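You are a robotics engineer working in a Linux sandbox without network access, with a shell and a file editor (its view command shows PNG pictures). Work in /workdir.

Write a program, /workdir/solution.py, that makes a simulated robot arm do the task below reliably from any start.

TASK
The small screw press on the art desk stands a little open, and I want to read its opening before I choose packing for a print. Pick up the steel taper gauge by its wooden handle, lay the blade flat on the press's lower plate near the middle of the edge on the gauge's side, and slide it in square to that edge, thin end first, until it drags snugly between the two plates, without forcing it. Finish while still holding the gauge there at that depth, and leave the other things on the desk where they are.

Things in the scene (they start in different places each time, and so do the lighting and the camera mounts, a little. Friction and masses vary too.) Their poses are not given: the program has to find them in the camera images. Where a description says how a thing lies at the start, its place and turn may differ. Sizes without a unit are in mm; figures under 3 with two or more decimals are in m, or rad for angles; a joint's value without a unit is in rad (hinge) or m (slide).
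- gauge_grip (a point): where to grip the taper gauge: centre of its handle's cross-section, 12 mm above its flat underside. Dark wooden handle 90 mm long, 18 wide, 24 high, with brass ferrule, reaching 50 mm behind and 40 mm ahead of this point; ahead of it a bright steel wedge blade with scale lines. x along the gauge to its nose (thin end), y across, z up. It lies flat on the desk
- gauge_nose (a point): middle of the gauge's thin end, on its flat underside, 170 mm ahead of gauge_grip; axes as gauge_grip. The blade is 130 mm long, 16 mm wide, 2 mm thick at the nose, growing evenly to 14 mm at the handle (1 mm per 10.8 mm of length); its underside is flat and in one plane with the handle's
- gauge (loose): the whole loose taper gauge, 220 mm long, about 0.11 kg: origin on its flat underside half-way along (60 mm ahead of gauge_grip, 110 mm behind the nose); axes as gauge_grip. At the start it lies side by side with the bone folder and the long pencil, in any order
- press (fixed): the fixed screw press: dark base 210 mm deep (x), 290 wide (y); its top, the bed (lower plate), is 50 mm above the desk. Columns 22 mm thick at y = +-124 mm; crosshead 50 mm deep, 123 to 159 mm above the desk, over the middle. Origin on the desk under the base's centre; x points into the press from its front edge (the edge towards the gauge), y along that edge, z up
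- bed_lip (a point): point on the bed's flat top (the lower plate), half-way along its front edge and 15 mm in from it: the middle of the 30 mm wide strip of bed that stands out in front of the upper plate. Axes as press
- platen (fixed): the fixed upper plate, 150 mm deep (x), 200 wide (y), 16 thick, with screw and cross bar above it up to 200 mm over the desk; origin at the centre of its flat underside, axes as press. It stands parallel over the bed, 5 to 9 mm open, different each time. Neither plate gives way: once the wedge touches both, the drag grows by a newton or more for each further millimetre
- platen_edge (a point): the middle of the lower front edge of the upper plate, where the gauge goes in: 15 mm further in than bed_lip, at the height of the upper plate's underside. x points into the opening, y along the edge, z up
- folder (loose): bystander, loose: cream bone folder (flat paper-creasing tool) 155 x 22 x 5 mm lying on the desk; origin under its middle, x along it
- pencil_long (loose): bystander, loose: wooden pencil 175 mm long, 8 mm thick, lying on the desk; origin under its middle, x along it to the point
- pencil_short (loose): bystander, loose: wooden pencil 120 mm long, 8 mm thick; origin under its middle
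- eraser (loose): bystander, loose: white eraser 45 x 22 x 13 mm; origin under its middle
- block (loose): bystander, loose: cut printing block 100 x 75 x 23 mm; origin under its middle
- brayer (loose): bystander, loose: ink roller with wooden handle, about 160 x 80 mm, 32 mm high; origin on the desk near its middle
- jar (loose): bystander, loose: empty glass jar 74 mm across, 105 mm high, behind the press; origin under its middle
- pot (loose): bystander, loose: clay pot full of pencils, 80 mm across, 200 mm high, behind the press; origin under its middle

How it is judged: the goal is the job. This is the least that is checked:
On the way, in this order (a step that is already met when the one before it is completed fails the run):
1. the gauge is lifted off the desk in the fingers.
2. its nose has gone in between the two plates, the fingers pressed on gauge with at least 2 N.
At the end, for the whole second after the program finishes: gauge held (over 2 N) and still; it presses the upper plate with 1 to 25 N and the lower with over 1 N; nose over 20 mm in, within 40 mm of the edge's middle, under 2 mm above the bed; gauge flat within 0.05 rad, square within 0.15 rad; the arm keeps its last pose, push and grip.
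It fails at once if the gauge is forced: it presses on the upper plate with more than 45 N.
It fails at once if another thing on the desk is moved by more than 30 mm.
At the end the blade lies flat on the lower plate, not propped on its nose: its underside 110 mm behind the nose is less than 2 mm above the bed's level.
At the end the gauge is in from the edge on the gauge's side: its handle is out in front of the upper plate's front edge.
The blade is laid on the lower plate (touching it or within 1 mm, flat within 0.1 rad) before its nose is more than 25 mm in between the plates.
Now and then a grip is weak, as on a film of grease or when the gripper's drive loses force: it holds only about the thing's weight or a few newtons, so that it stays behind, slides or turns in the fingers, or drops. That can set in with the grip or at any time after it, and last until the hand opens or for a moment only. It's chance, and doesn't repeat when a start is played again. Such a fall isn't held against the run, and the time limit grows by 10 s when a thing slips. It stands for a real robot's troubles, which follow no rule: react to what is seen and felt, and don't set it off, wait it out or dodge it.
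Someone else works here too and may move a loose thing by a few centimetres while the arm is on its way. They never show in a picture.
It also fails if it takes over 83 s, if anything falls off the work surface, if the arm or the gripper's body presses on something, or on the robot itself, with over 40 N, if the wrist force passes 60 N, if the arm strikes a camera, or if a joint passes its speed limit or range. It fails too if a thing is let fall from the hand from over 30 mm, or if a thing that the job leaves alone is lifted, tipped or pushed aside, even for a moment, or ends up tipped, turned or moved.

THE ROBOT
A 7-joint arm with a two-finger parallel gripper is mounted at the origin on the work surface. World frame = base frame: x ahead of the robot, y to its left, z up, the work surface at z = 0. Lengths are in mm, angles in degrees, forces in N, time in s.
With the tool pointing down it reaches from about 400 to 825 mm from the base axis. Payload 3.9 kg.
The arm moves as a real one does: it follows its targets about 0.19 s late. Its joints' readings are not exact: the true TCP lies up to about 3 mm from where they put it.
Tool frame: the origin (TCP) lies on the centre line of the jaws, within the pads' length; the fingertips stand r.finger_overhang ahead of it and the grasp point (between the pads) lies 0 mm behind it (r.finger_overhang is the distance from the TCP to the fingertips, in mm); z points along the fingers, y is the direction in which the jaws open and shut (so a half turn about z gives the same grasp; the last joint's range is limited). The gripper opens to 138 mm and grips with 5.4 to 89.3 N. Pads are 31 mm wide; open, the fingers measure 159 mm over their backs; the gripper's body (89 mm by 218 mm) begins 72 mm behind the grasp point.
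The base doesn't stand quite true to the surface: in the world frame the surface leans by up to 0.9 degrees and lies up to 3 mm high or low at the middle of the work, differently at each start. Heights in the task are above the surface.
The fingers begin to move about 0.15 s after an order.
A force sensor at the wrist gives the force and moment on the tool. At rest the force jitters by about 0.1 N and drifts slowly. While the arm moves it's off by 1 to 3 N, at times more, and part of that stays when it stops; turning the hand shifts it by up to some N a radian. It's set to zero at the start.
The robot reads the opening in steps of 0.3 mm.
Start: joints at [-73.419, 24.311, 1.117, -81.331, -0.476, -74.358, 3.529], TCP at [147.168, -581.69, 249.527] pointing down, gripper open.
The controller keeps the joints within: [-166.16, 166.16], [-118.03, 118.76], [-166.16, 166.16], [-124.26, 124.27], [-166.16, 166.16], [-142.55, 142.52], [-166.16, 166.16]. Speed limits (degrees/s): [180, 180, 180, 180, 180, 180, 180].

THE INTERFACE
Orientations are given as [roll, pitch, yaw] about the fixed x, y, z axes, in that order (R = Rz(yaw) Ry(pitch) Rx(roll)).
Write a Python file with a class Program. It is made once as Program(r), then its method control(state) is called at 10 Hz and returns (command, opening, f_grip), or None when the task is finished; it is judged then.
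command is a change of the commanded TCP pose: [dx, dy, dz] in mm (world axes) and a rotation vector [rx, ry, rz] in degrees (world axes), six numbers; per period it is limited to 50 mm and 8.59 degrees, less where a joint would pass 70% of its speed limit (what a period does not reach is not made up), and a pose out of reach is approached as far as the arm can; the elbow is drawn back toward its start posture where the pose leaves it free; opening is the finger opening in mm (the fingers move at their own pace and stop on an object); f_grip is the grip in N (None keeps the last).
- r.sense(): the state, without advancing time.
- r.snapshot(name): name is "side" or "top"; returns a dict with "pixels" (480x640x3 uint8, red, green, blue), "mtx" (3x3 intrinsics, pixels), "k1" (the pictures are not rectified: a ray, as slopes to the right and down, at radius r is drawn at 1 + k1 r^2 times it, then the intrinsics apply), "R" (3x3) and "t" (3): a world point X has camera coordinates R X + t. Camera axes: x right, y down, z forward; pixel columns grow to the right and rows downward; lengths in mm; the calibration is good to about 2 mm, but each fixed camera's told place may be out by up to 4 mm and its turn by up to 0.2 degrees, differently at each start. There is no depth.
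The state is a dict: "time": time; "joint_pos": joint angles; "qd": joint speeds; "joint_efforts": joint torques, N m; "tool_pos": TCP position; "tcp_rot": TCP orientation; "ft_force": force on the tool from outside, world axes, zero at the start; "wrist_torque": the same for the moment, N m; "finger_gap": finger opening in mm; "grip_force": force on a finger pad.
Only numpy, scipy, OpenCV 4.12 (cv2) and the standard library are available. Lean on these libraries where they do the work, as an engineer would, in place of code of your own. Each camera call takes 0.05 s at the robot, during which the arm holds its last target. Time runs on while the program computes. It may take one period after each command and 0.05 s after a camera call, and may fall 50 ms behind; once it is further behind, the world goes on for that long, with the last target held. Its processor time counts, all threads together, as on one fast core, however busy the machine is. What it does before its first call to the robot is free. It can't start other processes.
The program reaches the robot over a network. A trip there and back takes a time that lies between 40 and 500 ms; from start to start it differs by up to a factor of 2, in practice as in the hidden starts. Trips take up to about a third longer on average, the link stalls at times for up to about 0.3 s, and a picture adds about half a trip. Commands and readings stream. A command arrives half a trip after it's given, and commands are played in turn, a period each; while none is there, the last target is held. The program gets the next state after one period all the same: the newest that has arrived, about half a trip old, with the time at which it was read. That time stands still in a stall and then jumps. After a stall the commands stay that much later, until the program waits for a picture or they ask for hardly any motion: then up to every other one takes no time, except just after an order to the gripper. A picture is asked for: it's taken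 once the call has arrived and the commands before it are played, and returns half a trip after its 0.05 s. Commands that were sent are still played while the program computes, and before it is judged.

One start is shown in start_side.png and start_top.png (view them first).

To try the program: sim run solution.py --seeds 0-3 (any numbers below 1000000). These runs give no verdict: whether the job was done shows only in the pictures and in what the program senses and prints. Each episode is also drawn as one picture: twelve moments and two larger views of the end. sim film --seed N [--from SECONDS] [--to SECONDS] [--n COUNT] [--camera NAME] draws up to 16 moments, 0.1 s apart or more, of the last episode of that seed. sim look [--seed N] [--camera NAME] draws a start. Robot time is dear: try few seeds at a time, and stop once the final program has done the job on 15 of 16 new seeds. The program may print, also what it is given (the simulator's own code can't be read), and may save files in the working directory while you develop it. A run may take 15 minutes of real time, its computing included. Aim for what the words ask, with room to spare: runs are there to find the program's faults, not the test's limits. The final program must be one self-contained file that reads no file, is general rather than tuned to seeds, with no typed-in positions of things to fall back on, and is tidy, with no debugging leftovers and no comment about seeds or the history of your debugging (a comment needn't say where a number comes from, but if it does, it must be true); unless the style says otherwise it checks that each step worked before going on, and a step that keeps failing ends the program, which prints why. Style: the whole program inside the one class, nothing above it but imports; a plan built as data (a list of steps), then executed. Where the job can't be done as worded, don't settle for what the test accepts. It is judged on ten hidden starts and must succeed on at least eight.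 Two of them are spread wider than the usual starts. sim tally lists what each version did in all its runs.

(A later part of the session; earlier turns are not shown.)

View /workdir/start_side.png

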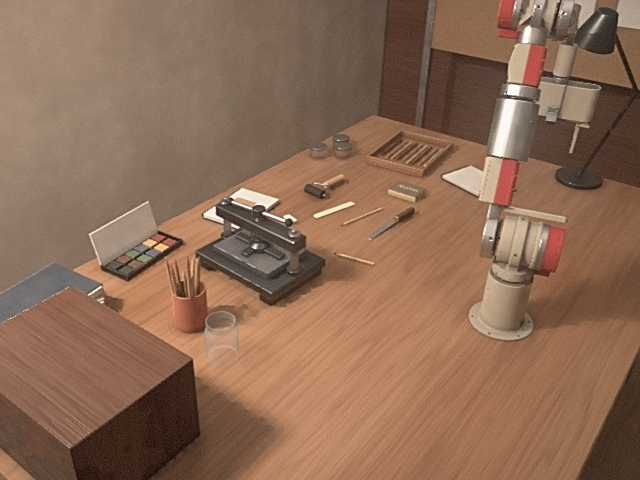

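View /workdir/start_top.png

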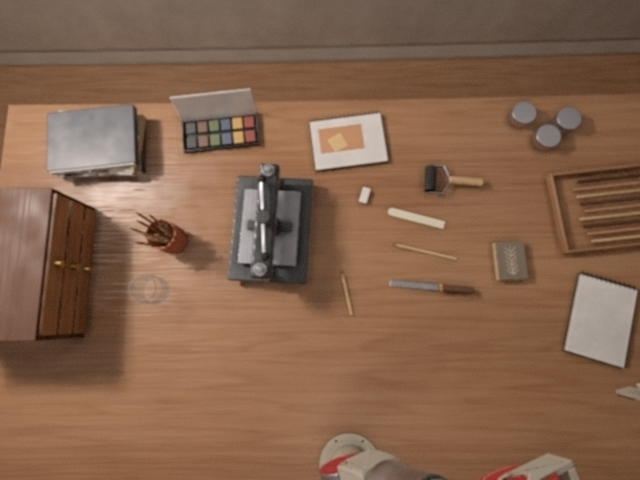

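```bash
cd /workdir; mkdir -p log; python3 - <<'E'
v=open('vis.py').read().split("if __name__")[0]
open('exp.py','w').write(v+'''
import pickle
from scipy.spatial.transform import Rotation as Rot
class Program(V):
    def __init__(self,r):
        self.r=r; self.log=[]; self.pics=[]; self.gen=self.run(); self.open=50; self.grip=60; self.tag=''
    def control(self,s):
        self.s=s
        c=next(self.gen,None)
        self.log.append(dict(s,tag=self.tag,p=self.p.copy(),yaw=self.yaw,pitch=self.pitch))
        if c is None:
            pickle.dump((self.log,self.pics),open('/workdir/log/exp.pkl','wb')); return None
        return c,self.open,self.grip
    def R(self,yaw,pitch): return Rot.from_euler('ZYX',[yaw,pitch,180],degrees=True)
    def step(self,p,yaw,pitch):
        R=self.R(yaw,pitch); c=np.r_[p-self.p,(R*self.Rc.inv()).as_rotvec(degrees=True)]
        self.p,self.Rc,self.yaw,self.pitch=np.array(p),R,yaw,pitch
        return c
    def move(self,p,yaw=None,pitch=0,v=250,w=60):
        yaw=self.yaw if yaw is None else yaw
        p0,y0,q0=self.p,self.yaw,self.pitch
        n=int(max(np.linalg.norm(p-p0)/v,abs(yaw-y0)/w)*15)+3
        for i in range(1,n+1):
            u=i/n;u=u*u*(3-2*u)
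            yield self.step(p0+(p-p0)*u,y0+(yaw-y0)*u,q0+(pitch-q0)*u)
    def wait(self,n):
        for _ in range(n): yield np.zeros(6)
    def snap(self):
        self.pics.append((self.tag,{n:self.r.snapshot(n) for n in('top','side')},self.r.sense()))
    def creep(self,d,v,f,n=80):
        f0=self.s['ft_force']
        for i in range(n):
            if -(self.s['ft_force']-f0)@d>f: return
            yield self.step(self.p+d*v/10,self.yaw,self.pitch)
    def run(self):
        cam=self.prepare(self.r.snapshot('top'))
        g=self.find_gauge(cam)[0][0]; P=self.find_press(cam)[0]; print(g,P)
        s=self.r.sense(); self.p=s['tool_pos']; self.Rc=Rot.from_euler('xyz',s['tcp_rot'],degrees=True); self.yaw=s['tcp_rot'][2]; self.pitch=0
        Z=np.array([0,0,1.])
        self.tag='hover'
        yield from self.move(np.r_[g[:2],120],g[2])
        yield from self.wait(10); self.snap()
        yield from self.move(np.r_[g[:2],50],g[2])
        yield from self.wait(10); self.snap()
        self.tag='down'
        yield from self.move(np.r_[g[:2],20],g[2])
        yield from self.wait(10)
        self.tag='touch'
        yield from self.creep(-Z,4,4)
        yield from self.wait(12)
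        zt=self.s['tool_pos'][2]
        self.tag='grasp'
        yield from self.move(np.r_[g[:2],zt+3])
        yield from self.wait(8)
        self.open=0
        yield from self.wait(15)
        self.tag='lift'
        yield from self.move(np.r_[g[:2],zt+80])
        yield from self.wait(10); self.snap()
        d=np.r_[np.cos(np.radians(P[2])),np.sin(np.radians(P[2])),0]
        self.tag='stage'
        yield from self.move(np.r_[P[:2],zt+3+65]-d*(105+30+170),P[2])
        yield from self.wait(10); self.snap()
        self.tag='over'
        yield from self.move(np.r_[P[:2],zt+3+58]-d*(85+170))
        yield from self.wait(10); self.snap()
        self.tag='lay'
        yield from self.creep(-Z,3,1.5)
        yield from self.wait(12)
        self.tag='in'
        yield from self.creep(d,6,6,170)
        yield from self.wait(15);self.snap()
        for dz in (.5,-1,.5):
            self.tag='dz'
            yield self.step(self.p+Z*dz,self.yaw,0)
            yield from self.wait(10)
        for q in (.3,-.3,0):
            self.tag='dq'
            yield self.step(self.p,self.yaw,q)
            yield from self.wait(10)
''')
E
sim run exp.py --seeds 0; cat > show.py <<'E'
import pickle,sys,numpy as np,cv2
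np.set_printoptions(precision=2,suppress=True,linewidth=200,floatmode='fixed')
log,pics=pickle.load(open(sys.argv[1],'rb'))
for l in log[::int(sys.argv[2])]:
    print(f"{l['time']:.2f} {l['tag']:6s}",l['p'],l['tool_pos']-l['p'],l['tcp_rot'][1:2],l['ft_force'],l['wrist_torque']*10,f"{l['finger_gap']:.1f} {l['grip_force']:.0f}")
ims=[np.hstack([c['top']['pixels'][100:400,150:600,::-1],c['side']['pixels'][60:360,150:600,::-1]]) for t,c,s in pics]
if len(ims)%2: ims.append(ims[0]*0)
cv2.imwrite('m.png',np.vstack([np.hstack(ims[i:i+2]) for i in range(0,len(ims),2)]))
E
python3 show.py log/exp.pkl 2
```

View /workdir/m.png

```text
seed 0: ran (55.5 s, 0.17 s of it while the program computed)
  peaks (forces smoothed over 0.04 s; joint_speed as a share of its limit): {'wrist_N': 17.86, 'joint_speed': 0.15}
  printed:
    [ 599.95321559 -182.21093421   68.9       ] [539.425  308.825   76.0375]
seed 0 drawn, picture: /workdir/pics/film_13_0.png
1 run
0.00 hover  [ 154.37 -577.07  240.20] [-0.94 -0.70  0.46] [0.82] [0.00 0.00 0.00] [-0.02 -0.01 -0.03] 137.6 0
0.68 hover  [ 161.02 -571.17  238.40] [-7.48 -6.13  1.41] [0.93] [-0.09  0.62 -2.31] [ 0.53 -0.20 -0.04] 137.6 0
0.88 hover  [ 173.64 -559.99  235.00] [-19.91 -18.55   5.54] [0.66] [ 0.28  0.15 -2.06] [ 0.30 -0.43 -0.02] 137.3 0
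1.07 hover  [ 191.49 -544.17  230.19] [-39.11 -34.12  14.51] [-0.39] [-0.10  0.43 -1.10] [ 0.25 -0.04  0.00] 92.5 0
1.27 hover  [ 213.86 -524.35  224.15] [-59.50 -47.27  21.10] [-0.72] [-0.61 -0.19 -0.88] [ 0.30  0.05 -0.07] 51.8 0
1.48 hover  [ 240.02 -501.17  217.09] [-68.62 -55.47  24.98] [-0.55] [ 0.24  0.61 -0.68] [ 0.63 -0.24  0.13] 49.9 0
1.68 hover  [ 269.25 -475.26  209.21] [-70.87 -62.02  27.73] [-0.65] [-0.64 -0.52 -1.41] [0.38 0.13 0.04] 49.9 0
1.88 hover  [ 300.83 -447.28  200.69] [-78.46 -68.64  29.98] [-0.66] [-0.19 -0.19 -1.26] [ 0.37  0.22 -0.04] 49.9 0
2.08 hover  [ 334.04 -417.85  191.73] [-85.12 -73.97  31.65] [-0.67] [-1.01 -0.25 -1.63] [ 0.34  0.38 -0.03] 49.9 0
2.27 hover  [ 368.15 -387.63  182.53] [-89.23 -77.35  32.87] [-0.69] [ 0.08  0.60 -0.55] [0.34 0.47 0.05] 49.9 0
2.48 hover  [ 402.44 -357.24  173.28] [-91.66 -79.01  33.50] [-0.68] [-2.05  0.36 -1.45] [0.26 0.37 0.10] 49.9 0
2.67 hover  [ 436.18 -327.34  164.18] [-92.21 -79.07  33.73] [-0.70] [-0.75 -0.01 -2.20] [0.33 0.40 0.10] 49.9 0
2.88 hover  [ 468.67 -298.55  155.42] [-90.66 -77.65  36.77] [-0.93] [-1.18 -1.46 -0.87] [0.32 0.62 0.08] 49.9 0
3.08 hover  [ 499.16 -271.53  147.19] [-86.57 -73.68  36.85] [-0.96] [-1.29  0.76 -0.11] [0.13 0.38 0.08] 49.9 0
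3.27 hover  [ 526.95 -246.90  139.69] [-83.58 -67.97  34.04] [-0.75] [-0.80 -1.35 -0.20] [0.17 0.42 0.16] 49.9 0
3.48 hover  [ 551.30 -225.32  133.12] [-81.04 -61.24  29.66] [-0.42] [-1.41 -0.75 -2.06] [0.17 0.21 0.13] 49.9 0
3.67 hover  [ 571.50 -207.42  127.67] [-74.98 -57.67  27.08] [-0.25] [-2.78 -2.51 -1.39] [-0.21  0.42  0.31] 49.9 0
3.88 hover  [ 586.83 -193.84  123.54] [-62.87 -46.78  24.17] [-0.30] [-0.10 -0.45 -0.84] [0.42 0.06 0.31] 49.9 0
4.08 hover  [ 596.55 -185.23  120.92] [-49.16 -35.73  20.72] [-0.36] [-0.51 -2.45 -0.31] [0.01 0.35 0.24] 49.9 0
4.28 hover  [ 599.95 -182.21  120.00] [-34.27 -22.54  16.76] [-0.37] [-1.43 -1.82 -0.34] [0.18 0.87 0.18] 49.9 0
4.47 hover  [ 599.95 -182.21  120.00] [-17.30 -11.12  12.73] [-0.69] [-0.96 -1.29 -2.15] [-0.44  0.11  0.21] 49.9 0
4.67 hover  [ 599.95 -182.21  120.00] [-6.86 -4.96  9.99] [-0.80] [-1.15 -2.61 -1.60] [-0.31  0.22  0.26] 49.9 0
4.88 hover  [ 599.95 -182.21  120.00] [-6.19 -4.39  9.11] [-0.80] [-1.33 -2.26 -1.47] [-0.35  0.44  0.21] 49.9 0
5.08 hover  [ 599.95 -182.21  120.00] [-6.25 -4.21  9.08] [-0.82] [-1.29 -2.23 -1.60] [-0.29  0.48  0.23] 49.9 0
5.28 hover  [ 599.95 -182.21  120.00] [-6.40 -4.00  9.06] [-0.82] [-1.45 -2.31 -1.38] [-0.41  0.43  0.27] 49.9 0
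6.31 hover  [ 599.95 -182.21  106.12] [-6.46 -3.90 22.93] [-0.82] [-1.34 -2.11 -1.67] [-0.29  0.35  0.26] 49.9 0
6.51 hover  [ 599.95 -182.21   77.55] [-6.41 -3.84 51.52] [-0.83] [-1.48 -2.12 -1.52] [-0.28  0.38  0.21] 49.9 0
6.71 hover  [ 599.95 -182.21   53.88] [-5.37 -4.32 71.33] [-0.82] [-0.49 -1.72 -0.40] [-0.15  0.36  0.19] 49.9 0
6.91 hover  [ 599.95 -182.21   50.00] [-2.00 -4.70 54.64] [-0.94] [-1.79 -1.37 -0.10] [-0.11  0.20  0.22] 49.9 0
7.11 hover  [ 599.95 -182.21   50.00] [-6.43 -3.21 26.57] [-0.84] [-1.47 -1.40 -1.21] [-0.44  0.24  0.26] 49.9 0
7.31 hover  [ 599.95 -182.21   50.00] [-5.36 -0.76 11.96] [-1.00] [-1.05 -2.29 -1.84] [-0.61  0.37  0.22] 49.9 0
7.51 hover  [ 599.95 -182.21   50.00] [-4.97 -1.40  9.56] [-0.98] [-1.18 -2.10 -1.45] [-0.78  0.29  0.17] 49.9 0
7.71 hover  [ 599.95 -182.21   50.00] [-7.15 -2.86  8.60] [-0.85] [-0.98 -1.58 -1.47] [-0.37  0.18  0.13] 49.9 0
7.91 down   [ 599.95 -182.21   45.31] [-8.51 -2.84 12.48] [-0.81] [-0.86 -1.50 -1.10] [-0.27  0.15  0.31] 49.9 0
8.94 down   [ 599.95 -182.21   24.69] [-6.37 -3.87 34.40] [-0.83] [-1.21 -2.11 -1.24] [-0.32  0.35  0.20] 49.9 0
9.14 down   [ 599.95 -182.21   20.00] [-5.82 -4.18 38.19] [-0.83] [-0.98 -2.04 -0.49] [-0.40  0.34  0.29] 49.9 0
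9.34 down   [ 599.95 -182.21   20.00] [-1.35 -5.23 27.33] [-0.91] [-0.18 -1.88 -0.67] [-0.38  0.08  0.20] 49.9 0
9.54 down   [ 599.95 -182.21   20.00] [-4.86 -4.16 12.68] [-0.86] [-0.86 -2.12 -2.77] [-0.39  0.43  0.19] 49.9 0
9.74 down   [ 599.95 -182.21   20.00] [-6.04 -3.95  9.89] [-0.82] [-1.38 -2.37 -1.23] [-0.41  0.37  0.28] 49.9 0
9.94 down   [ 599.95 -182.21   20.00] [-6.42 -3.80  9.29] [-0.82] [-1.27 -2.26 -1.17] [-0.45  0.41  0.20] 49.9 0
10.14 touch  [ 599.95 -182.21   19.60] [-7.02 -3.66  9.23] [-0.82] [-1.16 -2.00 -1.18] [-0.36  0.36  0.16] 49.9 0
10.34 touch  [ 599.95 -182.21   18.80] [-7.66 -3.46  9.62] [-0.81] [-1.11 -2.41 -1.22] [-0.38  0.33  0.20] 49.9 0
10.54 touch  [ 599.95 -182.21   18.00] [-8.31 -3.33  9.96] [-0.80] [-0.88 -2.21 -1.02] [-0.37  0.27  0.20] 49.9 0
10.74 touch  [ 599.95 -182.21   17.20] [-8.64 -3.21  9.91] [-0.80] [-1.01 -2.32 -0.90] [-0.27  0.32  0.18] 49.9 0
10.94 touch  [ 599.95 -182.21   16.40] [-7.01 -3.65 10.80] [-0.82] [-1.10 -2.08 -1.25] [-0.33  0.35  0.19] 49.9 0
11.14 touch  [ 599.95 -182.21   15.60] [-6.56 -3.74 11.04] [-0.83] [-1.61 -2.11 -1.23] [-0.31  0.48  0.24] 49.9 0
11.34 touch  [ 599.95 -182.21   14.80] [-6.44 -3.84 11.12] [-0.83] [-1.53 -1.96 -1.63] [-0.34  0.48  0.19] 49.9 0
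11.54 touch  [ 599.95 -182.21   14.00] [-6.36 -3.83 11.15] [-0.83] [-1.38 -2.14 -1.70] [-0.35  0.40  0.21] 49.9 0
11.74 touch  [ 599.95 -182.21   13.20] [-6.35 -3.84 11.17] [-0.83] [-1.14 -2.33 -1.38] [-0.30  0.35  0.22] 49.9 0
11.94 touch  [ 599.95 -182.21   12.40] [-6.35 -3.87 11.15] [-0.83] [-0.82 -1.92 -1.47] [-0.31  0.27  0.17] 49.9 0
12.14 touch  [ 599.95 -182.21   11.60] [-6.33 -3.85 11.17] [-0.83] [-0.91 -2.09 -1.58] [-0.38  0.31  0.24] 49.9 0
12.34 touch  [ 599.95 -182.21   10.80] [-6.35 -3.84 11.16] [-0.83] [-1.15 -1.77 -1.35] [-0.25  0.42  0.14] 49.9 0
12.54 touch  [ 599.95 -182.21   10.00] [-6.32 -3.87 11.18] [-0.83] [-1.07 -1.75 -1.29] [-0.28  0.36  0.20] 49.9 0
12.74 touch  [ 599.95 -182.21    9.20] [-6.33 -3.85 11.17] [-0.83] [-1.08 -1.94 -1.16] [-0.16  0.28  0.17] 49.9 0
12.94 touch  [ 599.95 -182.21    8.40] [-6.33 -3.82 11.15] [-0.83] [-0.98 -2.02 -1.25] [-0.32  0.30  0.21] 49.9 0
13.14 touch  [ 599.95 -182.21    7.60] [-6.34 -3.87 11.16] [-0.83] [-0.81 -2.17 -1.09] [-0.29  0.32  0.19] 49.9 0
13.34 touch  [ 599.95 -182.21    6.80] [-6.27 -3.86 11.18] [-0.83] [-1.15 -2.13 -1.16] [-0.31  0.39  0.16] 49.9 0
13.54 touch  [ 599.95 -182.21    6.00] [-6.27 -3.87 11.20] [-0.83] [-1.52 -1.79 -1.20] [-0.27  0.44  0.25] 49.9 0
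13.74 touch  [ 599.95 -182.21    5.20] [-6.21 -3.89 11.22] [-0.83] [-1.27 -2.12 -1.20] [-0.34  0.43  0.21] 49.9 0
13.94 touch  [ 599.95 -182.21    4.40] [-6.11 -3.90 11.30] [-0.83] [-1.58 -2.00 -1.18] [-0.31  0.40  0.25] 49.9 0
14.14 touch  [ 599.95 -182.21    3.60] [-6.05 -3.95 11.32] [-0.83] [-1.32 -1.73 -1.36] [-0.32  0.47  0.23] 49.9 0
14.34 touch  [ 599.95 -182.21    2.80] [-5.94 -3.97 11.39] [-0.83] [-1.46 -1.97 -1.14] [-0.25  0.54  0.25] 49.9 0
14.54 touch  [ 599.95 -182.21    2.00] [-5.85 -3.98 11.41] [-0.84] [-1.35 -2.18 -1.16] [-0.28  0.46  0.23] 49.9 0
14.74 touch  [ 599.95 -182.21    1.20] [-5.74 -4.01 11.47] [-0.84] [-1.37 -2.17 -1.49] [-0.34  0.43  0.22] 49.9 0
14.94 touch  [ 599.95 -182.21    0.40] [-5.62 -4.07 11.53] [-0.84] [-1.35 -2.32 -1.36] [-0.30  0.40  0.25] 49.9 0
15.14 touch  [ 599.95 -182.21    0.00] [-5.59 -4.12 11.78] [-0.83] [-2.40 -1.54  3.21] [0.79 3.38 0.23] 49.9 2
15.34 touch  [ 599.95 -182.21    0.00] [-5.62 -4.23 11.69] [-0.82] [-2.97 -1.23  8.45] [2.38 6.71 0.26] 49.9 5
15.54 touch  [ 599.95 -182.21    0.00] [-5.64 -4.23 11.66] [-0.81] [-3.31 -0.95 11.41] [3.31 8.47 0.27] 49.9 6
15.74 touch  [ 599.95 -182.21    0.00] [-5.65 -4.22 11.66] [-0.81] [-3.20 -0.93 11.87] [3.33 8.64 0.29] 49.9 7
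15.94 touch  [ 599.95 -182.21    0.00] [-5.63 -4.23 11.68] [-0.81] [-3.17 -0.82 12.02] [3.39 8.42 0.30] 49.9 7
16.14 touch  [ 599.95 -182.21    0.00] [-5.66 -4.18 11.67] [-0.81] [-2.98 -0.88 12.20] [3.27 8.29 0.31] 49.9 7
16.34 grasp  [ 599.95 -182.21    3.80] [-5.67 -4.26  7.86] [-0.81] [-2.93 -1.01 12.24] [3.30 8.07 0.27] 49.9 7
16.54 grasp  [ 599.95 -182.21   14.66] [-5.65 -4.23 -2.99] [-0.81] [-2.94 -1.02 12.45] [3.28 7.87 0.38] 49.9 7
16.74 grasp  [ 599.95 -182.21   14.66] [-5.66 -4.23 -2.98] [-0.81] [-2.73 -1.07 12.30] [3.15 7.53 0.32] 49.9 7
16.94 grasp  [ 599.95 -182.21   14.66] [-6.22 -4.00 -2.65] [-0.81] [ 0.09 -3.22 -1.51] [-0.99 -0.68  0.26] 49.9 0
17.14 grasp  [ 599.95 -182.21   14.66] [-7.94 -3.20  3.67] [-0.81] [-0.77 -1.27 -0.60] [-0.30  0.07  0.24] 49.9 0
17.34 grasp  [ 599.95 -182.21   14.66] [-6.27 -3.98  7.54] [-0.82] [-1.28 -2.42 -1.74] [-0.50  0.42  0.22] 49.9 0
17.54 grasp  [ 599.95 -182.21   14.66] [-6.25 -3.91  8.76] [-0.83] [-1.27 -2.43 -1.74] [-0.61  0.35  0.29] 49.9 0
17.74 grasp  [ 599.95 -182.21   14.66] [-6.22 -3.76  9.03] [-0.84] [-1.63 -2.49 -1.81] [-0.46  0.40  0.25] 49.9 0
17.94 grasp  [ 599.95 -182.21   14.66] [-6.19 -3.56  9.07] [-0.85] [-1.47 -2.31 -1.75] [-0.42  0.43  0.23] 31.0 0
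18.14 grasp  [ 599.95 -182.21   14.66] [-6.30 -4.01  9.21] [-0.82] [-0.88 -1.94 -0.24] [0.58 0.15 0.29] 17.6 60
18.34 grasp  [ 599.95 -182.21   14.66] [-6.33 -4.02  9.22] [-0.83] [-0.83 -2.47 -0.84] [-0.70  0.10  0.24] 17.6 60
18.54 grasp  [ 599.95 -182.21   14.66] [-6.34 -4.02  9.21] [-0.82] [-0.78 -2.36 -0.95] [-0.47 -0.09  0.26] 17.6 60
18.74 grasp  [ 599.95 -182.21   14.66] [-6.36 -3.94  9.22] [-0.82] [-0.95 -2.54 -0.97] [-0.70  0.11  0.31] 17.6 60
18.94 lift   [ 599.95 -182.21   18.92] [-6.43 -3.91  4.95] [-0.82] [-0.80 -2.65 -1.01] [-0.82  0.13  0.29] 17.6 60
19.14 lift   [ 599.95 -182.21   44.96] [ -6.46  -3.88 -21.09] [-0.82] [-0.97 -2.66 -1.16] [-0.91  0.17  0.29] 17.6 60
19.34 lift   [ 599.95 -182.21   76.39] [ -6.64  -3.57 -52.20] [-0.84] [-0.95 -2.42 -4.16] [-0.80  0.20  0.25] 17.6 60
19.54 lift   [ 599.95 -182.21   91.66] [ -7.26  -3.38 -53.11] [-0.82] [-1.23 -2.20 -3.07] [-0.56  0.44  0.17] 17.6 60
19.74 lift   [ 599.95 -182.21   91.66] [ -6.12  -3.75 -23.69] [-0.85] [-2.08 -2.09 -2.57] [-0.59  0.51  0.19] 17.6 60
19.93 lift   [ 599.95 -182.21   91.66] [-5.85 -3.78  0.37] [-0.86] [-1.28 -2.39 -1.82] [-0.60  0.46  0.25] 17.6 60
20.14 lift   [ 599.95 -182.21   91.66] [-6.55 -3.53  7.89] [-0.85] [-1.16 -2.08 -2.59] [-0.50  0.50  0.22] 17.6 60
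20.34 lift   [ 599.95 -182.21   91.66] [-6.78 -4.07  8.66] [-0.80] [-1.03 -2.14 -2.78] [-0.61  0.54  0.25] 17.6 60
20.54 lift   [ 599.95 -182.21   91.66] [-6.87 -4.76  8.97] [-0.77] [-0.93 -2.13 -2.65] [-0.68  0.34  0.29] 17.6 60
21.57 stage  [ 594.82 -174.75   91.20] [ -1.27 -11.54   9.58] [-0.82] [-1.02 -1.76 -2.70] [-0.55  0.51  0.23] 17.6 60
21.77 stage  [ 581.17 -154.90   89.98] [ 12.36 -31.40  10.78] [-0.82] [-1.02 -1.82 -2.74] [-0.52  0.39  0.19] 17.6 60
21.98 stage  [ 561.63 -126.47   88.23] [ 32.43 -59.56  14.90] [-0.84] [-1.37 -2.20 -1.63] [-0.81  0.52  0.30] 17.6 60
22.18 stage  [538.80 -93.28  86.19] [ 44.21 -83.90  15.06] [-0.74] [-1.38 -4.01 -3.56] [-2.55  0.76  0.14] 17.6 60
22.38 stage  [515.33 -59.14  84.09] [ 54.23 -84.81  15.22] [-0.89] [-0.88 -0.61 -2.49] [-0.75  0.22  0.23] 17.6 60
22.57 stage  [493.81 -27.86  82.16] [ 55.49 -83.42  15.66] [-0.88] [-2.19 -1.95 -1.74] [-0.87  0.56  0.19] 17.6 60
22.77 stage  [476.89  -3.24  80.65] [ 49.35 -74.27  15.42] [-0.89] [-1.39 -2.76 -2.82] [-0.51  0.38  0.21] 17.6 60
22.98 stage  [467.17  10.89  79.78] [ 35.32 -55.46  14.49] [-0.87] [-3.15 -2.08 -3.76] [-0.55  0.43  0.23] 17.6 60
23.18 stage  [465.83  12.84  79.66] [ 15.62 -30.02  12.58] [-0.84] [-2.56 -1.06 -3.42] [-0.33  0.35  0.21] 17.6 60
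23.38 stage  [465.83  12.84  79.66] [  1.10 -12.73  10.43] [-0.83] [-1.14 -1.63 -2.62] [-0.29  0.66  0.25] 17.6 60
23.57 stage  [465.83  12.84  79.66] [-5.04 -5.40  9.42] [-0.82] [-0.69 -2.04 -2.79] [-0.50  0.61  0.19] 17.6 60
23.77 stage  [465.83  12.84  79.66] [-6.11 -4.41  9.19] [-0.82] [-1.09 -2.32 -2.51] [-0.77  0.43  0.28] 17.6 60
23.98 stage  [465.83  12.84  79.66] [-6.43 -4.14  9.29] [-0.83] [-1.01 -2.57 -2.91] [-0.82  0.43  0.27] 17.6 60
24.18 over   [466.73  16.43  79.14] [-7.70 -7.61  9.90] [-0.83] [-0.94 -2.34 -2.90] [-0.78  0.40  0.23] 17.6 60
25.21 over   [471.86  37.10  76.16] [-12.46 -28.13  12.51] [-0.83] [-0.94 -2.16 -2.69] [-0.70  0.36  0.26] 17.6 60
25.41 over   [477.00  57.76  73.18] [-17.27 -48.04  15.37] [-0.83] [-1.05 -2.02 -2.88] [-1.03  0.31  0.32] 17.6 60
25.61 over   [477.90  61.36  72.66] [-15.52 -44.23  14.25] [-0.80] [-0.71 -3.05 -3.04] [-0.82  0.37  0.22] 17.6 60
25.81 over   [477.90  61.36  72.66] [-10.31 -20.09  11.37] [-0.85] [-1.27 -2.46 -2.62] [-0.54  0.26  0.22] 17.6 60
26.01 over   [477.90  61.36  72.66] [-6.75 -4.27  9.47] [-0.88] [-1.12 -2.47 -2.01] [-0.69  0.17  0.19] 17.6 60
26.21 over   [477.90  61.36  72.66] [-6.07 -2.29  9.06] [-0.88] [-1.12 -2.24 -2.71] [-0.50  0.41  0.26] 17.6 60
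26.41 over   [477.90  61.36  72.66] [-5.69 -3.05  9.10] [-0.83] [-1.02 -2.74 -2.71] [-0.87  0.40  0.31] 17.6 60
26.61 lay    [477.90  61.36  72.36] [-6.03 -3.80  9.39] [-0.82] [-1.35 -2.41 -2.46] [-0.84  0.55  0.29] 17.6 60
27.64 lay    [477.90  61.36  71.76] [-6.34 -3.86  9.98] [-0.83] [-1.31 -2.44 -2.87] [-0.81  0.45  0.24] 17.6 60
27.84 lay    [477.90  61.36  71.16] [-6.36 -3.93 10.62] [-0.83] [-1.38 -2.49 -2.79] [-0.75  0.52  0.17] 17.6 60
28.04 lay    [477.90  61.36  70.56] [-6.86 -3.93 10.63] [-0.79] [-1.25 -2.43 -2.41] [-0.76  0.47  0.22] 17.6 60
28.24 lay    [477.90  61.36  69.96] [-6.86 -3.95 10.66] [-0.79] [-1.50 -2.34 -2.98] [-0.70  0.48  0.22] 17.6 60
28.44 lay    [477.90  61.36  69.36] [-6.39 -3.83 10.74] [-0.82] [-1.31 -2.32 -2.57] [-0.62  0.38  0.27] 17.6 60
28.64 lay    [477.90  61.36  68.76] [-6.12 -3.83 10.80] [-0.83] [-1.04 -2.20 -2.69] [-0.70  0.33  0.31] 17.6 60
28.84 lay    [477.90  61.36  68.16] [-5.94 -3.77 10.86] [-0.84] [-1.05 -1.98 -2.77] [-0.56  0.34  0.27] 17.6 60
29.04 lay    [477.90  61.36  67.56] [-5.74 -3.74 10.95] [-0.85] [-1.01 -2.00 -2.62] [-0.71  0.36  0.25] 17.6 60
29.24 lay    [477.90  61.36  66.96] [-5.64 -3.71 10.99] [-0.86] [-1.12 -2.36 -2.70] [-0.71  0.43  0.27] 17.6 60
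29.44 lay    [477.90  61.36  66.36] [-5.46 -3.69 11.06] [-0.86] [-1.07 -2.12 -2.69] [-0.69  0.43  0.21] 17.6 60
29.63 lay    [477.90  61.36  65.76] [-5.30 -3.66 11.17] [-0.87] [-1.22 -2.13 -3.06] [-0.70  0.44  0.24] 17.6 60
29.84 lay    [477.90  61.36  65.16] [-5.06 -3.62 11.25] [-0.88] [-1.07 -2.09 -2.60] [-0.35  0.41  0.33] 17.6 60
30.04 lay    [477.90  61.36  64.56] [-4.83 -3.56 11.41] [-0.89] [-1.27 -2.25 -1.64] [0.67 0.39 0.43] 17.6 60
30.15 lay    [477.90  61.36  64.56] [-4.73 -3.56 11.16] [-0.90] [-1.35 -2.24 -0.62] [1.41 0.28 0.55] 17.6 60
30.44 lay    [477.90  61.36  64.56] [-4.75 -3.64  9.99] [-0.94] [-1.15 -2.63  1.37] [ 4.48 -0.19  0.60] 17.6 60
30.64 lay    [477.90  61.36  64.56] [-4.75 -3.70  9.61] [-0.94] [-1.46 -2.71  2.19] [ 5.35 -0.33  0.78] 17.6 60
30.84 lay    [477.90  61.36  64.56] [-5.07 -3.61  9.40] [-0.92] [-0.75 -2.33  2.91] [ 6.68 -1.68  0.12] 17.6 60
31.04 lay    [477.90  61.36  64.56] [-5.38 -3.50  9.32] [-0.91] [-0.41 -2.19  2.82] [ 7.52 -3.01 -0.52] 17.6 60
31.24 lay    [477.90  61.36  64.56] [-5.76 -3.61  9.23] [-0.88] [-0.02 -1.82  2.80] [ 8.29 -3.76 -1.00] 17.6 60
31.44 in     [478.19  62.52  64.56] [-6.27 -4.85  9.21] [-0.86] [ 0.01 -1.99  3.30] [ 8.77 -4.03 -1.04] 17.6 60
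31.64 in     [478.48  63.69  64.56] [-6.73 -6.06  9.18] [-0.85] [-0.15 -1.82  3.35] [ 9.10 -4.02 -0.94] 17.6 60
31.84 in     [478.77  64.85  64.56] [-7.13 -7.24  9.12] [-0.83] [ 0.02 -2.20  3.67] [ 8.66 -4.41 -1.27] 17.6 60
32.04 in     [479.06  66.02  64.56] [-7.69 -8.42  8.81] [-0.79] [ 0.37 -2.20  3.47] [ 8.11 -4.53 -1.40] 17.6 60
32.24 in     [479.34  67.18  64.56] [-8.39 -9.54  8.43] [-0.77] [-0.14 -2.29  3.19] [ 8.10 -4.14 -1.27] 17.6 60
32.44 in     [479.63  68.35  64.56] [ -9.12 -10.50   8.14] [-0.71] [-0.52 -3.40  3.89] [ 5.94 -3.54 -0.97] 17.6 60
32.64 in     [479.92  69.51  64.56] [-10.16  -9.08   7.89] [-0.66] [-1.71 -4.10  3.84] [ 5.71 -1.13  0.21] 17.6 60
32.84 in     [480.21  70.68  64.56] [-8.75 -7.67  8.42] [-0.74] [-1.59 -3.20  2.35] [ 4.35 -0.63  0.31] 17.6 60
33.04 in     [480.50  71.84  64.56] [-8.04 -7.30  8.71] [-0.78] [-1.55 -2.87  1.48] [ 3.57 -0.42  0.30] 17.6 60
33.24 in     [480.79  73.00  64.56] [-7.67 -7.20  8.86] [-0.80] [-1.07 -2.67  0.98] [ 3.14 -0.12  0.42] 17.6 60
33.44 in     [481.08  74.17  64.56] [-7.36 -7.17  8.97] [-0.82] [-1.13 -2.73  0.99] [ 2.78 -0.25  0.30] 17.6 60
33.64 in     [481.37  75.33  64.56] [-7.13 -7.11  9.01] [-0.84] [-0.99 -2.64  0.45] [ 2.55 -0.30  0.26] 17.6 60
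33.84 in     [481.66  76.50  64.56] [-7.15 -7.11  9.07] [-0.84] [-0.80 -2.82  0.62] [ 2.48 -0.42  0.17] 17.6 60
34.04 in     [481.95  77.66  64.56] [-7.29 -7.53  9.10] [-0.82] [-1.25 -3.08  1.02] [ 2.54 -0.12  0.36] 17.6 60
34.24 in     [482.24  78.83  64.56] [-7.14 -7.50  9.13] [-0.82] [-1.24 -2.96  0.71] [ 2.50 -0.36  0.22] 17.6 60
34.44 in     [482.53  79.99  64.56] [-7.12 -7.51  9.15] [-0.82] [-1.13 -3.12  0.74] [ 2.46 -0.51  0.23] 17.6 60
34.64 in     [482.82  81.16  64.56] [-7.15 -7.51  9.15] [-0.82] [-1.19 -2.86  1.16] [ 2.73 -0.50  0.24] 17.6 60
34.84 in     [483.11  82.32  64.56] [-7.15 -7.55  9.15] [-0.82] [-1.27 -2.74  1.28] [ 2.75 -0.48  0.21] 17.6 60
35.04 in     [483.40  83.49  64.56] [-7.14 -7.56  9.15] [-0.82] [-1.02 -2.71  1.02] [ 2.80 -0.55  0.16] 17.6 60
35.24 in     [483.69  84.65  64.56] [-7.16 -7.56  9.14] [-0.82] [-1.18 -3.11  1.41] [ 2.81 -0.54  0.28] 17.6 60
35.44 in     [483.98  85.81  64.56] [-7.14 -7.62  9.16] [-0.82] [-1.45 -3.36  1.18] [ 2.76 -0.55  0.26] 17.6 60
35.64 in     [484.27  86.98  64.56] [-7.12 -7.61  9.18] [-0.82] [-1.05 -3.21  1.38] [ 2.79 -0.49  0.15] 17.6 60
35.84 in     [484.56  88.14  64.56] [-7.14 -7.68  9.17] [-0.82] [-1.57 -2.93  1.57] [ 2.86 -0.33  0.28] 17.6 60
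36.04 in     [484.85  89.31  64.56] [-7.13 -7.72  9.17] [-0.82] [-1.39 -3.08  2.27] [ 2.94 -0.45  0.30] 17.6 60
36.24 in     [485.14  90.47  64.56] [-7.14 -7.76  9.16] [-0.82] [-1.34 -3.19  1.99] [ 3.15 -0.53  0.26] 17.6 60
36.44 in     [485.43  91.64  64.56] [-7.15 -7.83  9.17] [-0.82] [-1.56 -3.09  1.94] [ 3.18 -0.55  0.14] 17.6 60
36.64 in     [485.71  92.80  64.56] [-7.13 -7.73  9.16] [-0.83] [-1.34 -3.43  1.91] [ 3.01 -0.61  0.15] 17.6 60
36.84 in     [486.00  93.97  64.56] [-7.17 -7.22  9.13] [-0.85] [-1.41 -3.35  2.55] [ 3.29 -0.65  0.14] 17.6 60
37.04 in     [486.29  95.13  64.56] [-7.17 -7.17  9.14] [-0.85] [-1.11 -3.53  2.34] [ 3.38 -0.67  0.12] 17.6 60
37.24 in     [486.58  96.30  64.56] [-7.21 -7.18  9.12] [-0.86] [-1.51 -3.54  2.84] [ 3.33 -0.73  0.25] 17.6 60
37.44 in     [486.87  97.46  64.56] [-7.21 -7.14  9.12] [-0.86] [-1.18 -3.67  2.85] [ 3.33 -0.72  0.20] 17.6 60
37.64 in     [487.16  98.62  64.56] [-7.18 -7.17  9.14] [-0.86] [-1.39 -3.70  3.05] [ 3.48 -0.69  0.18] 17.6 60
37.84 in     [487.45  99.79  64.56] [-7.15 -7.28  9.14] [-0.84] [-1.42 -3.57  3.63] [ 3.61 -0.68  0.14] 17.6 60
38.04 in     [487.74 100.95  64.56] [-7.11 -7.32  9.17] [-0.83] [-1.58 -3.33  3.67] [ 3.74 -0.69  0.20] 17.6 60
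38.23 in     [488.03 102.12  64.56] [-7.13 -7.38  9.16] [-0.83] [-1.23 -3.99  3.90] [ 3.72 -0.86  0.23] 17.6 60
38.44 in     [488.32 103.28  64.56] [-7.12 -7.34  9.16] [-0.83] [-0.89 -3.86  4.15] [ 3.86 -0.93  0.17] 17.6 60
38.64 in     [488.61 104.45  64.56] [-7.12 -7.32  9.15] [-0.83] [-1.36 -3.36  3.92] [ 3.95 -0.83  0.21] 17.6 60
38.84 in     [488.90 105.61  64.56] [-7.11 -7.33  9.17] [-0.83] [-1.32 -3.66  4.29] [ 4.05 -0.85  0.24] 17.6 60
39.04 in     [489.19 106.78  64.56] [-7.11 -7.33  9.17] [-0.83] [-1.20 -3.32  4.35] [ 4.16 -0.87  0.18] 17.6 60
39.24 in     [489.48 107.94  64.56] [-7.13 -7.34  9.16] [-0.83] [-1.74 -3.21  4.74] [ 4.30 -0.81  0.21] 17.6 60
39.44 in     [489.77 109.11  64.56] [-7.12 -7.35  9.17] [-0.83] [-1.52 -3.53  5.20] [ 4.29 -0.85  0.27] 17.6 60
39.64 in     [490.06 110.27  64.56] [-7.09 -7.32  9.19] [-0.83] [-1.14 -3.09  5.22] [ 4.31 -0.84  0.20] 17.6 60
39.84 in     [490.35 111.43  64.56] [-7.05 -7.36  9.23] [-0.83] [-1.50 -3.42  5.47] [ 4.36 -0.88  0.20] 17.6 60
40.04 in     [490.64 112.60  64.56] [-7.00 -7.35  9.27] [-0.84] [-1.58 -3.34  5.33] [ 4.26 -0.93  0.22] 17.6 60
40.24 in     [490.93 113.76  64.56] [-6.99 -7.39  9.29] [-0.83] [-1.58 -3.77  5.64] [ 4.15 -0.86  0.14] 17.6 60
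40.44 in     [491.22 114.93  64.56] [-6.94 -7.39  9.33] [-0.84] [-1.58 -3.65  5.70] [ 4.26 -0.79  0.21] 17.6 60
40.64 in     [491.51 116.09  64.56] [-6.93 -7.43  9.35] [-0.83] [-1.40 -3.60  6.08] [ 4.33 -0.78  0.20] 17.6 60
40.84 in     [491.79 117.26  64.56] [-6.91 -7.42  9.38] [-0.84] [-1.85 -3.48  6.15] [ 4.22 -0.71  0.22] 17.6 60
41.04 in     [492.08 118.42  64.56] [-6.85 -7.45  9.41] [-0.84] [-1.90 -3.55  6.41] [ 4.25 -0.66  0.17] 17.6 60
41.24 in     [492.37 119.59  64.56] [-6.85 -7.47  9.43] [-0.83] [-1.35 -3.82  6.27] [ 4.16 -0.74  0.16] 17.6 60
41.44 in     [492.66 120.75  64.56] [-6.80 -7.49  9.48] [-0.84] [-1.36 -3.79  6.07] [ 4.18 -0.77  0.15] 17.6 60
41.64 in     [492.95 121.92  64.56] [-6.75 -7.49  9.50] [-0.84] [-1.65 -3.81  6.50] [ 4.16 -0.71  0.23] 17.6 60
41.84 in     [493.24 123.08  64.56] [-6.71 -7.54  9.54] [-0.84] [-1.83 -4.00  6.52] [ 4.03 -0.75  0.17] 17.6 60
42.04 in     [493.53 124.24  64.56] [-6.70 -7.53  9.57] [-0.84] [-1.34 -4.12  6.58] [ 3.99 -0.82  0.17] 17.6 60
42.24 in     [493.82 125.41  64.56] [-6.75 -7.85  9.61] [-0.81] [-1.29 -4.55  7.18] [ 2.86 -0.62  0.25] 17.6 60
42.44 in     [494.11 126.57  64.56] [-6.98 -8.45  9.71] [-0.75] [-1.75 -5.37  7.95] [ 1.74 -0.51  0.16] 17.6 60
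42.64 in     [494.40 127.74  64.56] [-7.86 -8.94  9.83] [-0.65] [-1.55 -5.64  8.33] [ 1.59 -0.62  0.11] 17.6 60
42.83 in     [494.69 128.90  64.56] [-8.21 -9.66  9.96] [-0.59] [-1.30 -5.51  8.51] [ 1.27 -0.76 -0.05] 17.6 60
43.04 in     [494.98 130.07  64.56] [ -8.55 -10.52  10.02] [-0.52] [-1.85 -5.47  8.86] [ 1.18 -0.38  0.16] 17.6 60
43.24 in     [495.27 131.23  64.56] [ -8.54 -11.48  10.11] [-0.47] [-2.11 -5.56  9.11] [1.17 0.02 0.31] 17.6 60
43.44 in     [495.56 132.40  64.56] [ -8.42 -12.44  10.19] [-0.43] [-2.08 -5.57  8.82] [1.15 0.11 0.26] 17.6 60
43.64 in     [495.85 133.56  64.56] [ -8.51 -13.41  10.25] [-0.38] [-2.44 -5.70  9.45] [1.00 0.97 0.78] 17.6 60
43.84 in     [496.14 134.73  64.56] [ -8.66 -14.30  10.31] [-0.33] [-3.19 -5.74  9.83] [0.95 1.83 1.10] 17.6 60
44.04 in     [496.43 135.89  64.56] [ -8.75 -15.20  10.37] [-0.28] [-3.30 -6.14 10.23] [0.82 2.60 1.38] 17.6 60
44.24 in     [496.72 137.05  64.56] [ -8.74 -16.06  10.45] [-0.23] [-3.23 -6.55 10.49] [-0.26  2.94  1.49] 17.6 60
44.44 in     [497.01 138.22  64.56] [ -8.56 -16.82  10.57] [-0.14] [-3.89 -6.22 10.66] [-0.57  3.28  1.46] 17.6 60
44.64 in     [497.30 139.38  64.56] [ -8.27 -17.59  10.72] [-0.03] [-3.74 -7.09 11.17] [-0.40  3.54  1.65] 17.6 60
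44.84 in     [497.59 140.55  64.56] [ -7.98 -18.38  10.85] [0.07] [-3.98 -6.81 11.29] [-0.91  3.67  1.55] 17.6 60
45.04 in     [497.59 140.55  64.56] [ -7.68 -17.91  10.93] [0.12] [-3.68 -8.16 12.19] [-3.16  3.77  1.43] 17.6 60
45.24 in     [497.59 140.55  64.56] [ -7.41 -17.46  11.01] [0.16] [-4.15 -9.47 12.88] [-5.26  4.22  1.32] 17.6 60
45.44 in     [497.59 140.55  64.56] [ -7.20 -17.14  11.12] [0.20] [ -4.34 -10.01  13.26] [-6.79  4.71  1.28] 17.6 60
45.64 in     [497.59 140.55  64.56] [ -7.19 -17.08  11.11] [0.21] [ -4.43 -10.01  13.38] [-7.10  4.76  1.37] 17.6 60
45.84 in     [497.59 140.55  64.56] [ -7.19 -17.11  11.11] [0.22] [ -4.47 -10.21  13.54] [-7.14  4.81  1.40] 17.6 60
46.04 in     [497.59 140.55  64.56] [ -7.19 -17.10  11.10] [0.22] [ -4.31 -10.21  13.43] [-7.17  4.84  1.37] 17.6 60
46.24 in     [497.59 140.55  64.56] [ -7.21 -17.10  11.11] [0.22] [ -4.39 -10.25  13.49] [-7.32  4.82  1.38] 17.6 60
46.44 dz     [497.59 140.55  65.06] [ -7.19 -17.11  10.59] [0.22] [ -4.40 -10.16  13.53] [-7.31  4.72  1.28] 17.6 60
47.55 dz     [497.59 140.55  65.06] [ -7.21 -17.11  10.59] [0.22] [ -4.42 -10.20  13.61] [-7.34  4.73  1.32] 17.6 60
47.75 dz     [497.59 140.55  65.06] [ -7.21 -17.07  10.60] [0.22] [ -4.29 -10.19  13.43] [-7.41  4.70  1.32] 17.6 60
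47.95 dz     [497.59 140.55  65.06] [ -7.21 -17.06  10.63] [0.22] [-3.73 -9.98 13.17] [-7.00  3.39  1.12] 17.6 60
48.14 dz     [497.59 140.55  65.06] [ -7.26 -17.09  10.62] [0.23] [-3.76 -9.97 13.11] [-6.87  3.21  1.04] 17.6 60
48.35 dz     [497.59 140.55  65.06] [ -7.24 -17.08  10.64] [0.22] [ -3.75 -10.02  13.14] [-6.89  3.20  1.04] 17.6 60
48.55 dz     [497.59 140.55  64.06] [ -7.23 -17.07  11.64] [0.22] [ -3.68 -10.00  13.20] [-6.92  3.27  1.12] 17.6 60
48.75 dz     [497.59 140.55  64.06] [ -7.24 -17.10  11.62] [0.22] [-3.60 -9.89 13.21] [-6.98  3.24  1.10] 17.6 60
48.95 dz     [497.59 140.55  64.06] [ -7.26 -17.08  11.63] [0.22] [-3.47 -9.96 13.20] [-6.89  3.24  1.03] 17.6 60
49.15 dz     [497.59 140.55  64.06] [ -7.25 -17.13  11.45] [0.24] [ -3.72 -10.07  14.36] [-7.44  3.31  0.97] 17.6 60
49.35 dz     [497.59 140.55  64.06] [ -7.23 -17.11  11.43] [0.24] [-3.81 -9.86 14.55] [-7.22  3.40  1.00] 17.6 60
49.55 dz     [497.59 140.55  64.56] [ -7.24 -17.10  10.92] [0.24] [-3.70 -9.99 14.53] [-7.22  3.37  0.98] 17.6 60
49.75 dz     [497.59 140.55  64.56] [ -7.21 -17.10  10.95] [0.24] [ -3.71 -10.10  14.72] [-7.25  3.42  1.01] 17.6 60
49.95 dz     [497.59 140.55  64.56] [ -7.25 -17.13  10.91] [0.24] [-3.77 -9.86 14.64] [-7.31  3.46  0.98] 17.6 60
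50.15 dz     [497.59 140.55  64.56] [ -7.23 -17.11  10.95] [0.24] [ -3.79 -10.01  14.54] [-7.33  3.36  0.90] 17.6 60
50.35 dz     [497.59 140.55  64.56] [ -7.24 -17.11  10.94] [0.24] [-3.69 -9.98 14.78] [-7.20  3.41  1.03] 17.6 60
50.55 dz     [497.59 140.55  64.56] [ -7.23 -17.12  10.94] [0.24] [-3.76 -9.83 14.59] [-7.21  3.44  0.96] 17.6 60
50.73 dq     [497.59 140.55  64.56] [ -7.23 -17.12  10.93] [0.24] [-3.84 -9.98 14.65] [-7.26  3.41  0.97] 17.6 60
50.95 dq     [497.59 140.55  64.56] [ -7.22 -17.14  10.95] [0.24] [-3.73 -9.96 14.61] [-7.25  3.45  0.93] 17.6 60
51.15 dq     [497.59 140.55  64.56] [ -7.22 -17.07  11.03] [0.31] [ -4.19 -11.17  13.74] [-9.54  4.40  0.88] 17.6 60
51.35 dq     [497.59 140.55  64.56] [ -7.04 -16.59  11.11] [0.47] [ -3.66 -11.20  13.84] [-10.68   3.53   0.47] 17.6 60
51.55 dq     [497.59 140.55  64.56] [ -7.02 -16.61  11.15] [0.50] [ -3.72 -11.18  14.00] [-10.66   3.66   0.52] 17.6 60
51.75 dq     [497.59 140.55  64.56] [ -7.00 -16.60  11.15] [0.50] [ -3.68 -11.27  13.94] [-10.53   3.74   0.51] 17.6 60
51.95 dq     [497.59 140.55  64.56] [ -7.01 -16.61  11.14] [0.51] [ -3.71 -11.24  13.98] [-10.54   3.77   0.43] 17.6 60
52.15 dq     [497.59 140.55  64.56] [ -6.98 -16.64  11.14] [0.49] [ -3.75 -10.52  13.88] [-9.35  3.81  0.26] 17.6 60
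52.35 dq     [497.59 140.55  64.56] [ -6.81 -16.70  10.98] [0.28] [-4.14 -9.76 14.14] [-8.39  4.84  0.29] 17.6 60
52.55 dq     [497.59 140.55  64.56] [ -6.79 -16.73  10.93] [0.24] [ -4.23 -10.02  14.56] [-9.01  5.30  0.33] 17.6 60
52.75 dq     [497.59 140.55  64.56] [ -6.80 -16.74  10.91] [0.24] [ -4.26 -10.11  14.39] [-9.25  5.19  0.31] 17.6 60
52.95 dq     [497.59 140.55  64.56] [ -6.79 -16.76  10.90] [0.23] [ -4.23 -10.18  14.54] [-9.23  5.23  0.27] 17.6 60
53.15 dq     [497.59 140.55  64.56] [ -6.79 -16.75  10.92] [0.23] [ -4.29 -10.07  14.55] [-9.30  5.24  0.31] 17.6 60
53.35 dq     [497.59 140.55  64.56] [ -6.84 -16.71  10.94] [0.24] [ -4.25 -10.51  14.59] [-10.55   5.26   0.74] 17.6 60
53.55 dq     [497.59 140.55  64.56] [ -6.88 -16.71  10.94] [0.27] [ -4.39 -10.97  14.69] [-10.68   5.41   1.03] 17.6 60
53.75 dq     [497.59 140.55  64.56] [ -6.88 -16.70  10.92] [0.28] [ -4.59 -10.87  14.82] [-10.64   5.54   1.09] 17.6 60
53.95 dq     [497.59 140.55  64.56] [ -6.85 -16.73  10.94] [0.27] [ -4.33 -10.76  14.77] [-10.56   5.59   1.11] 17.6 60
```

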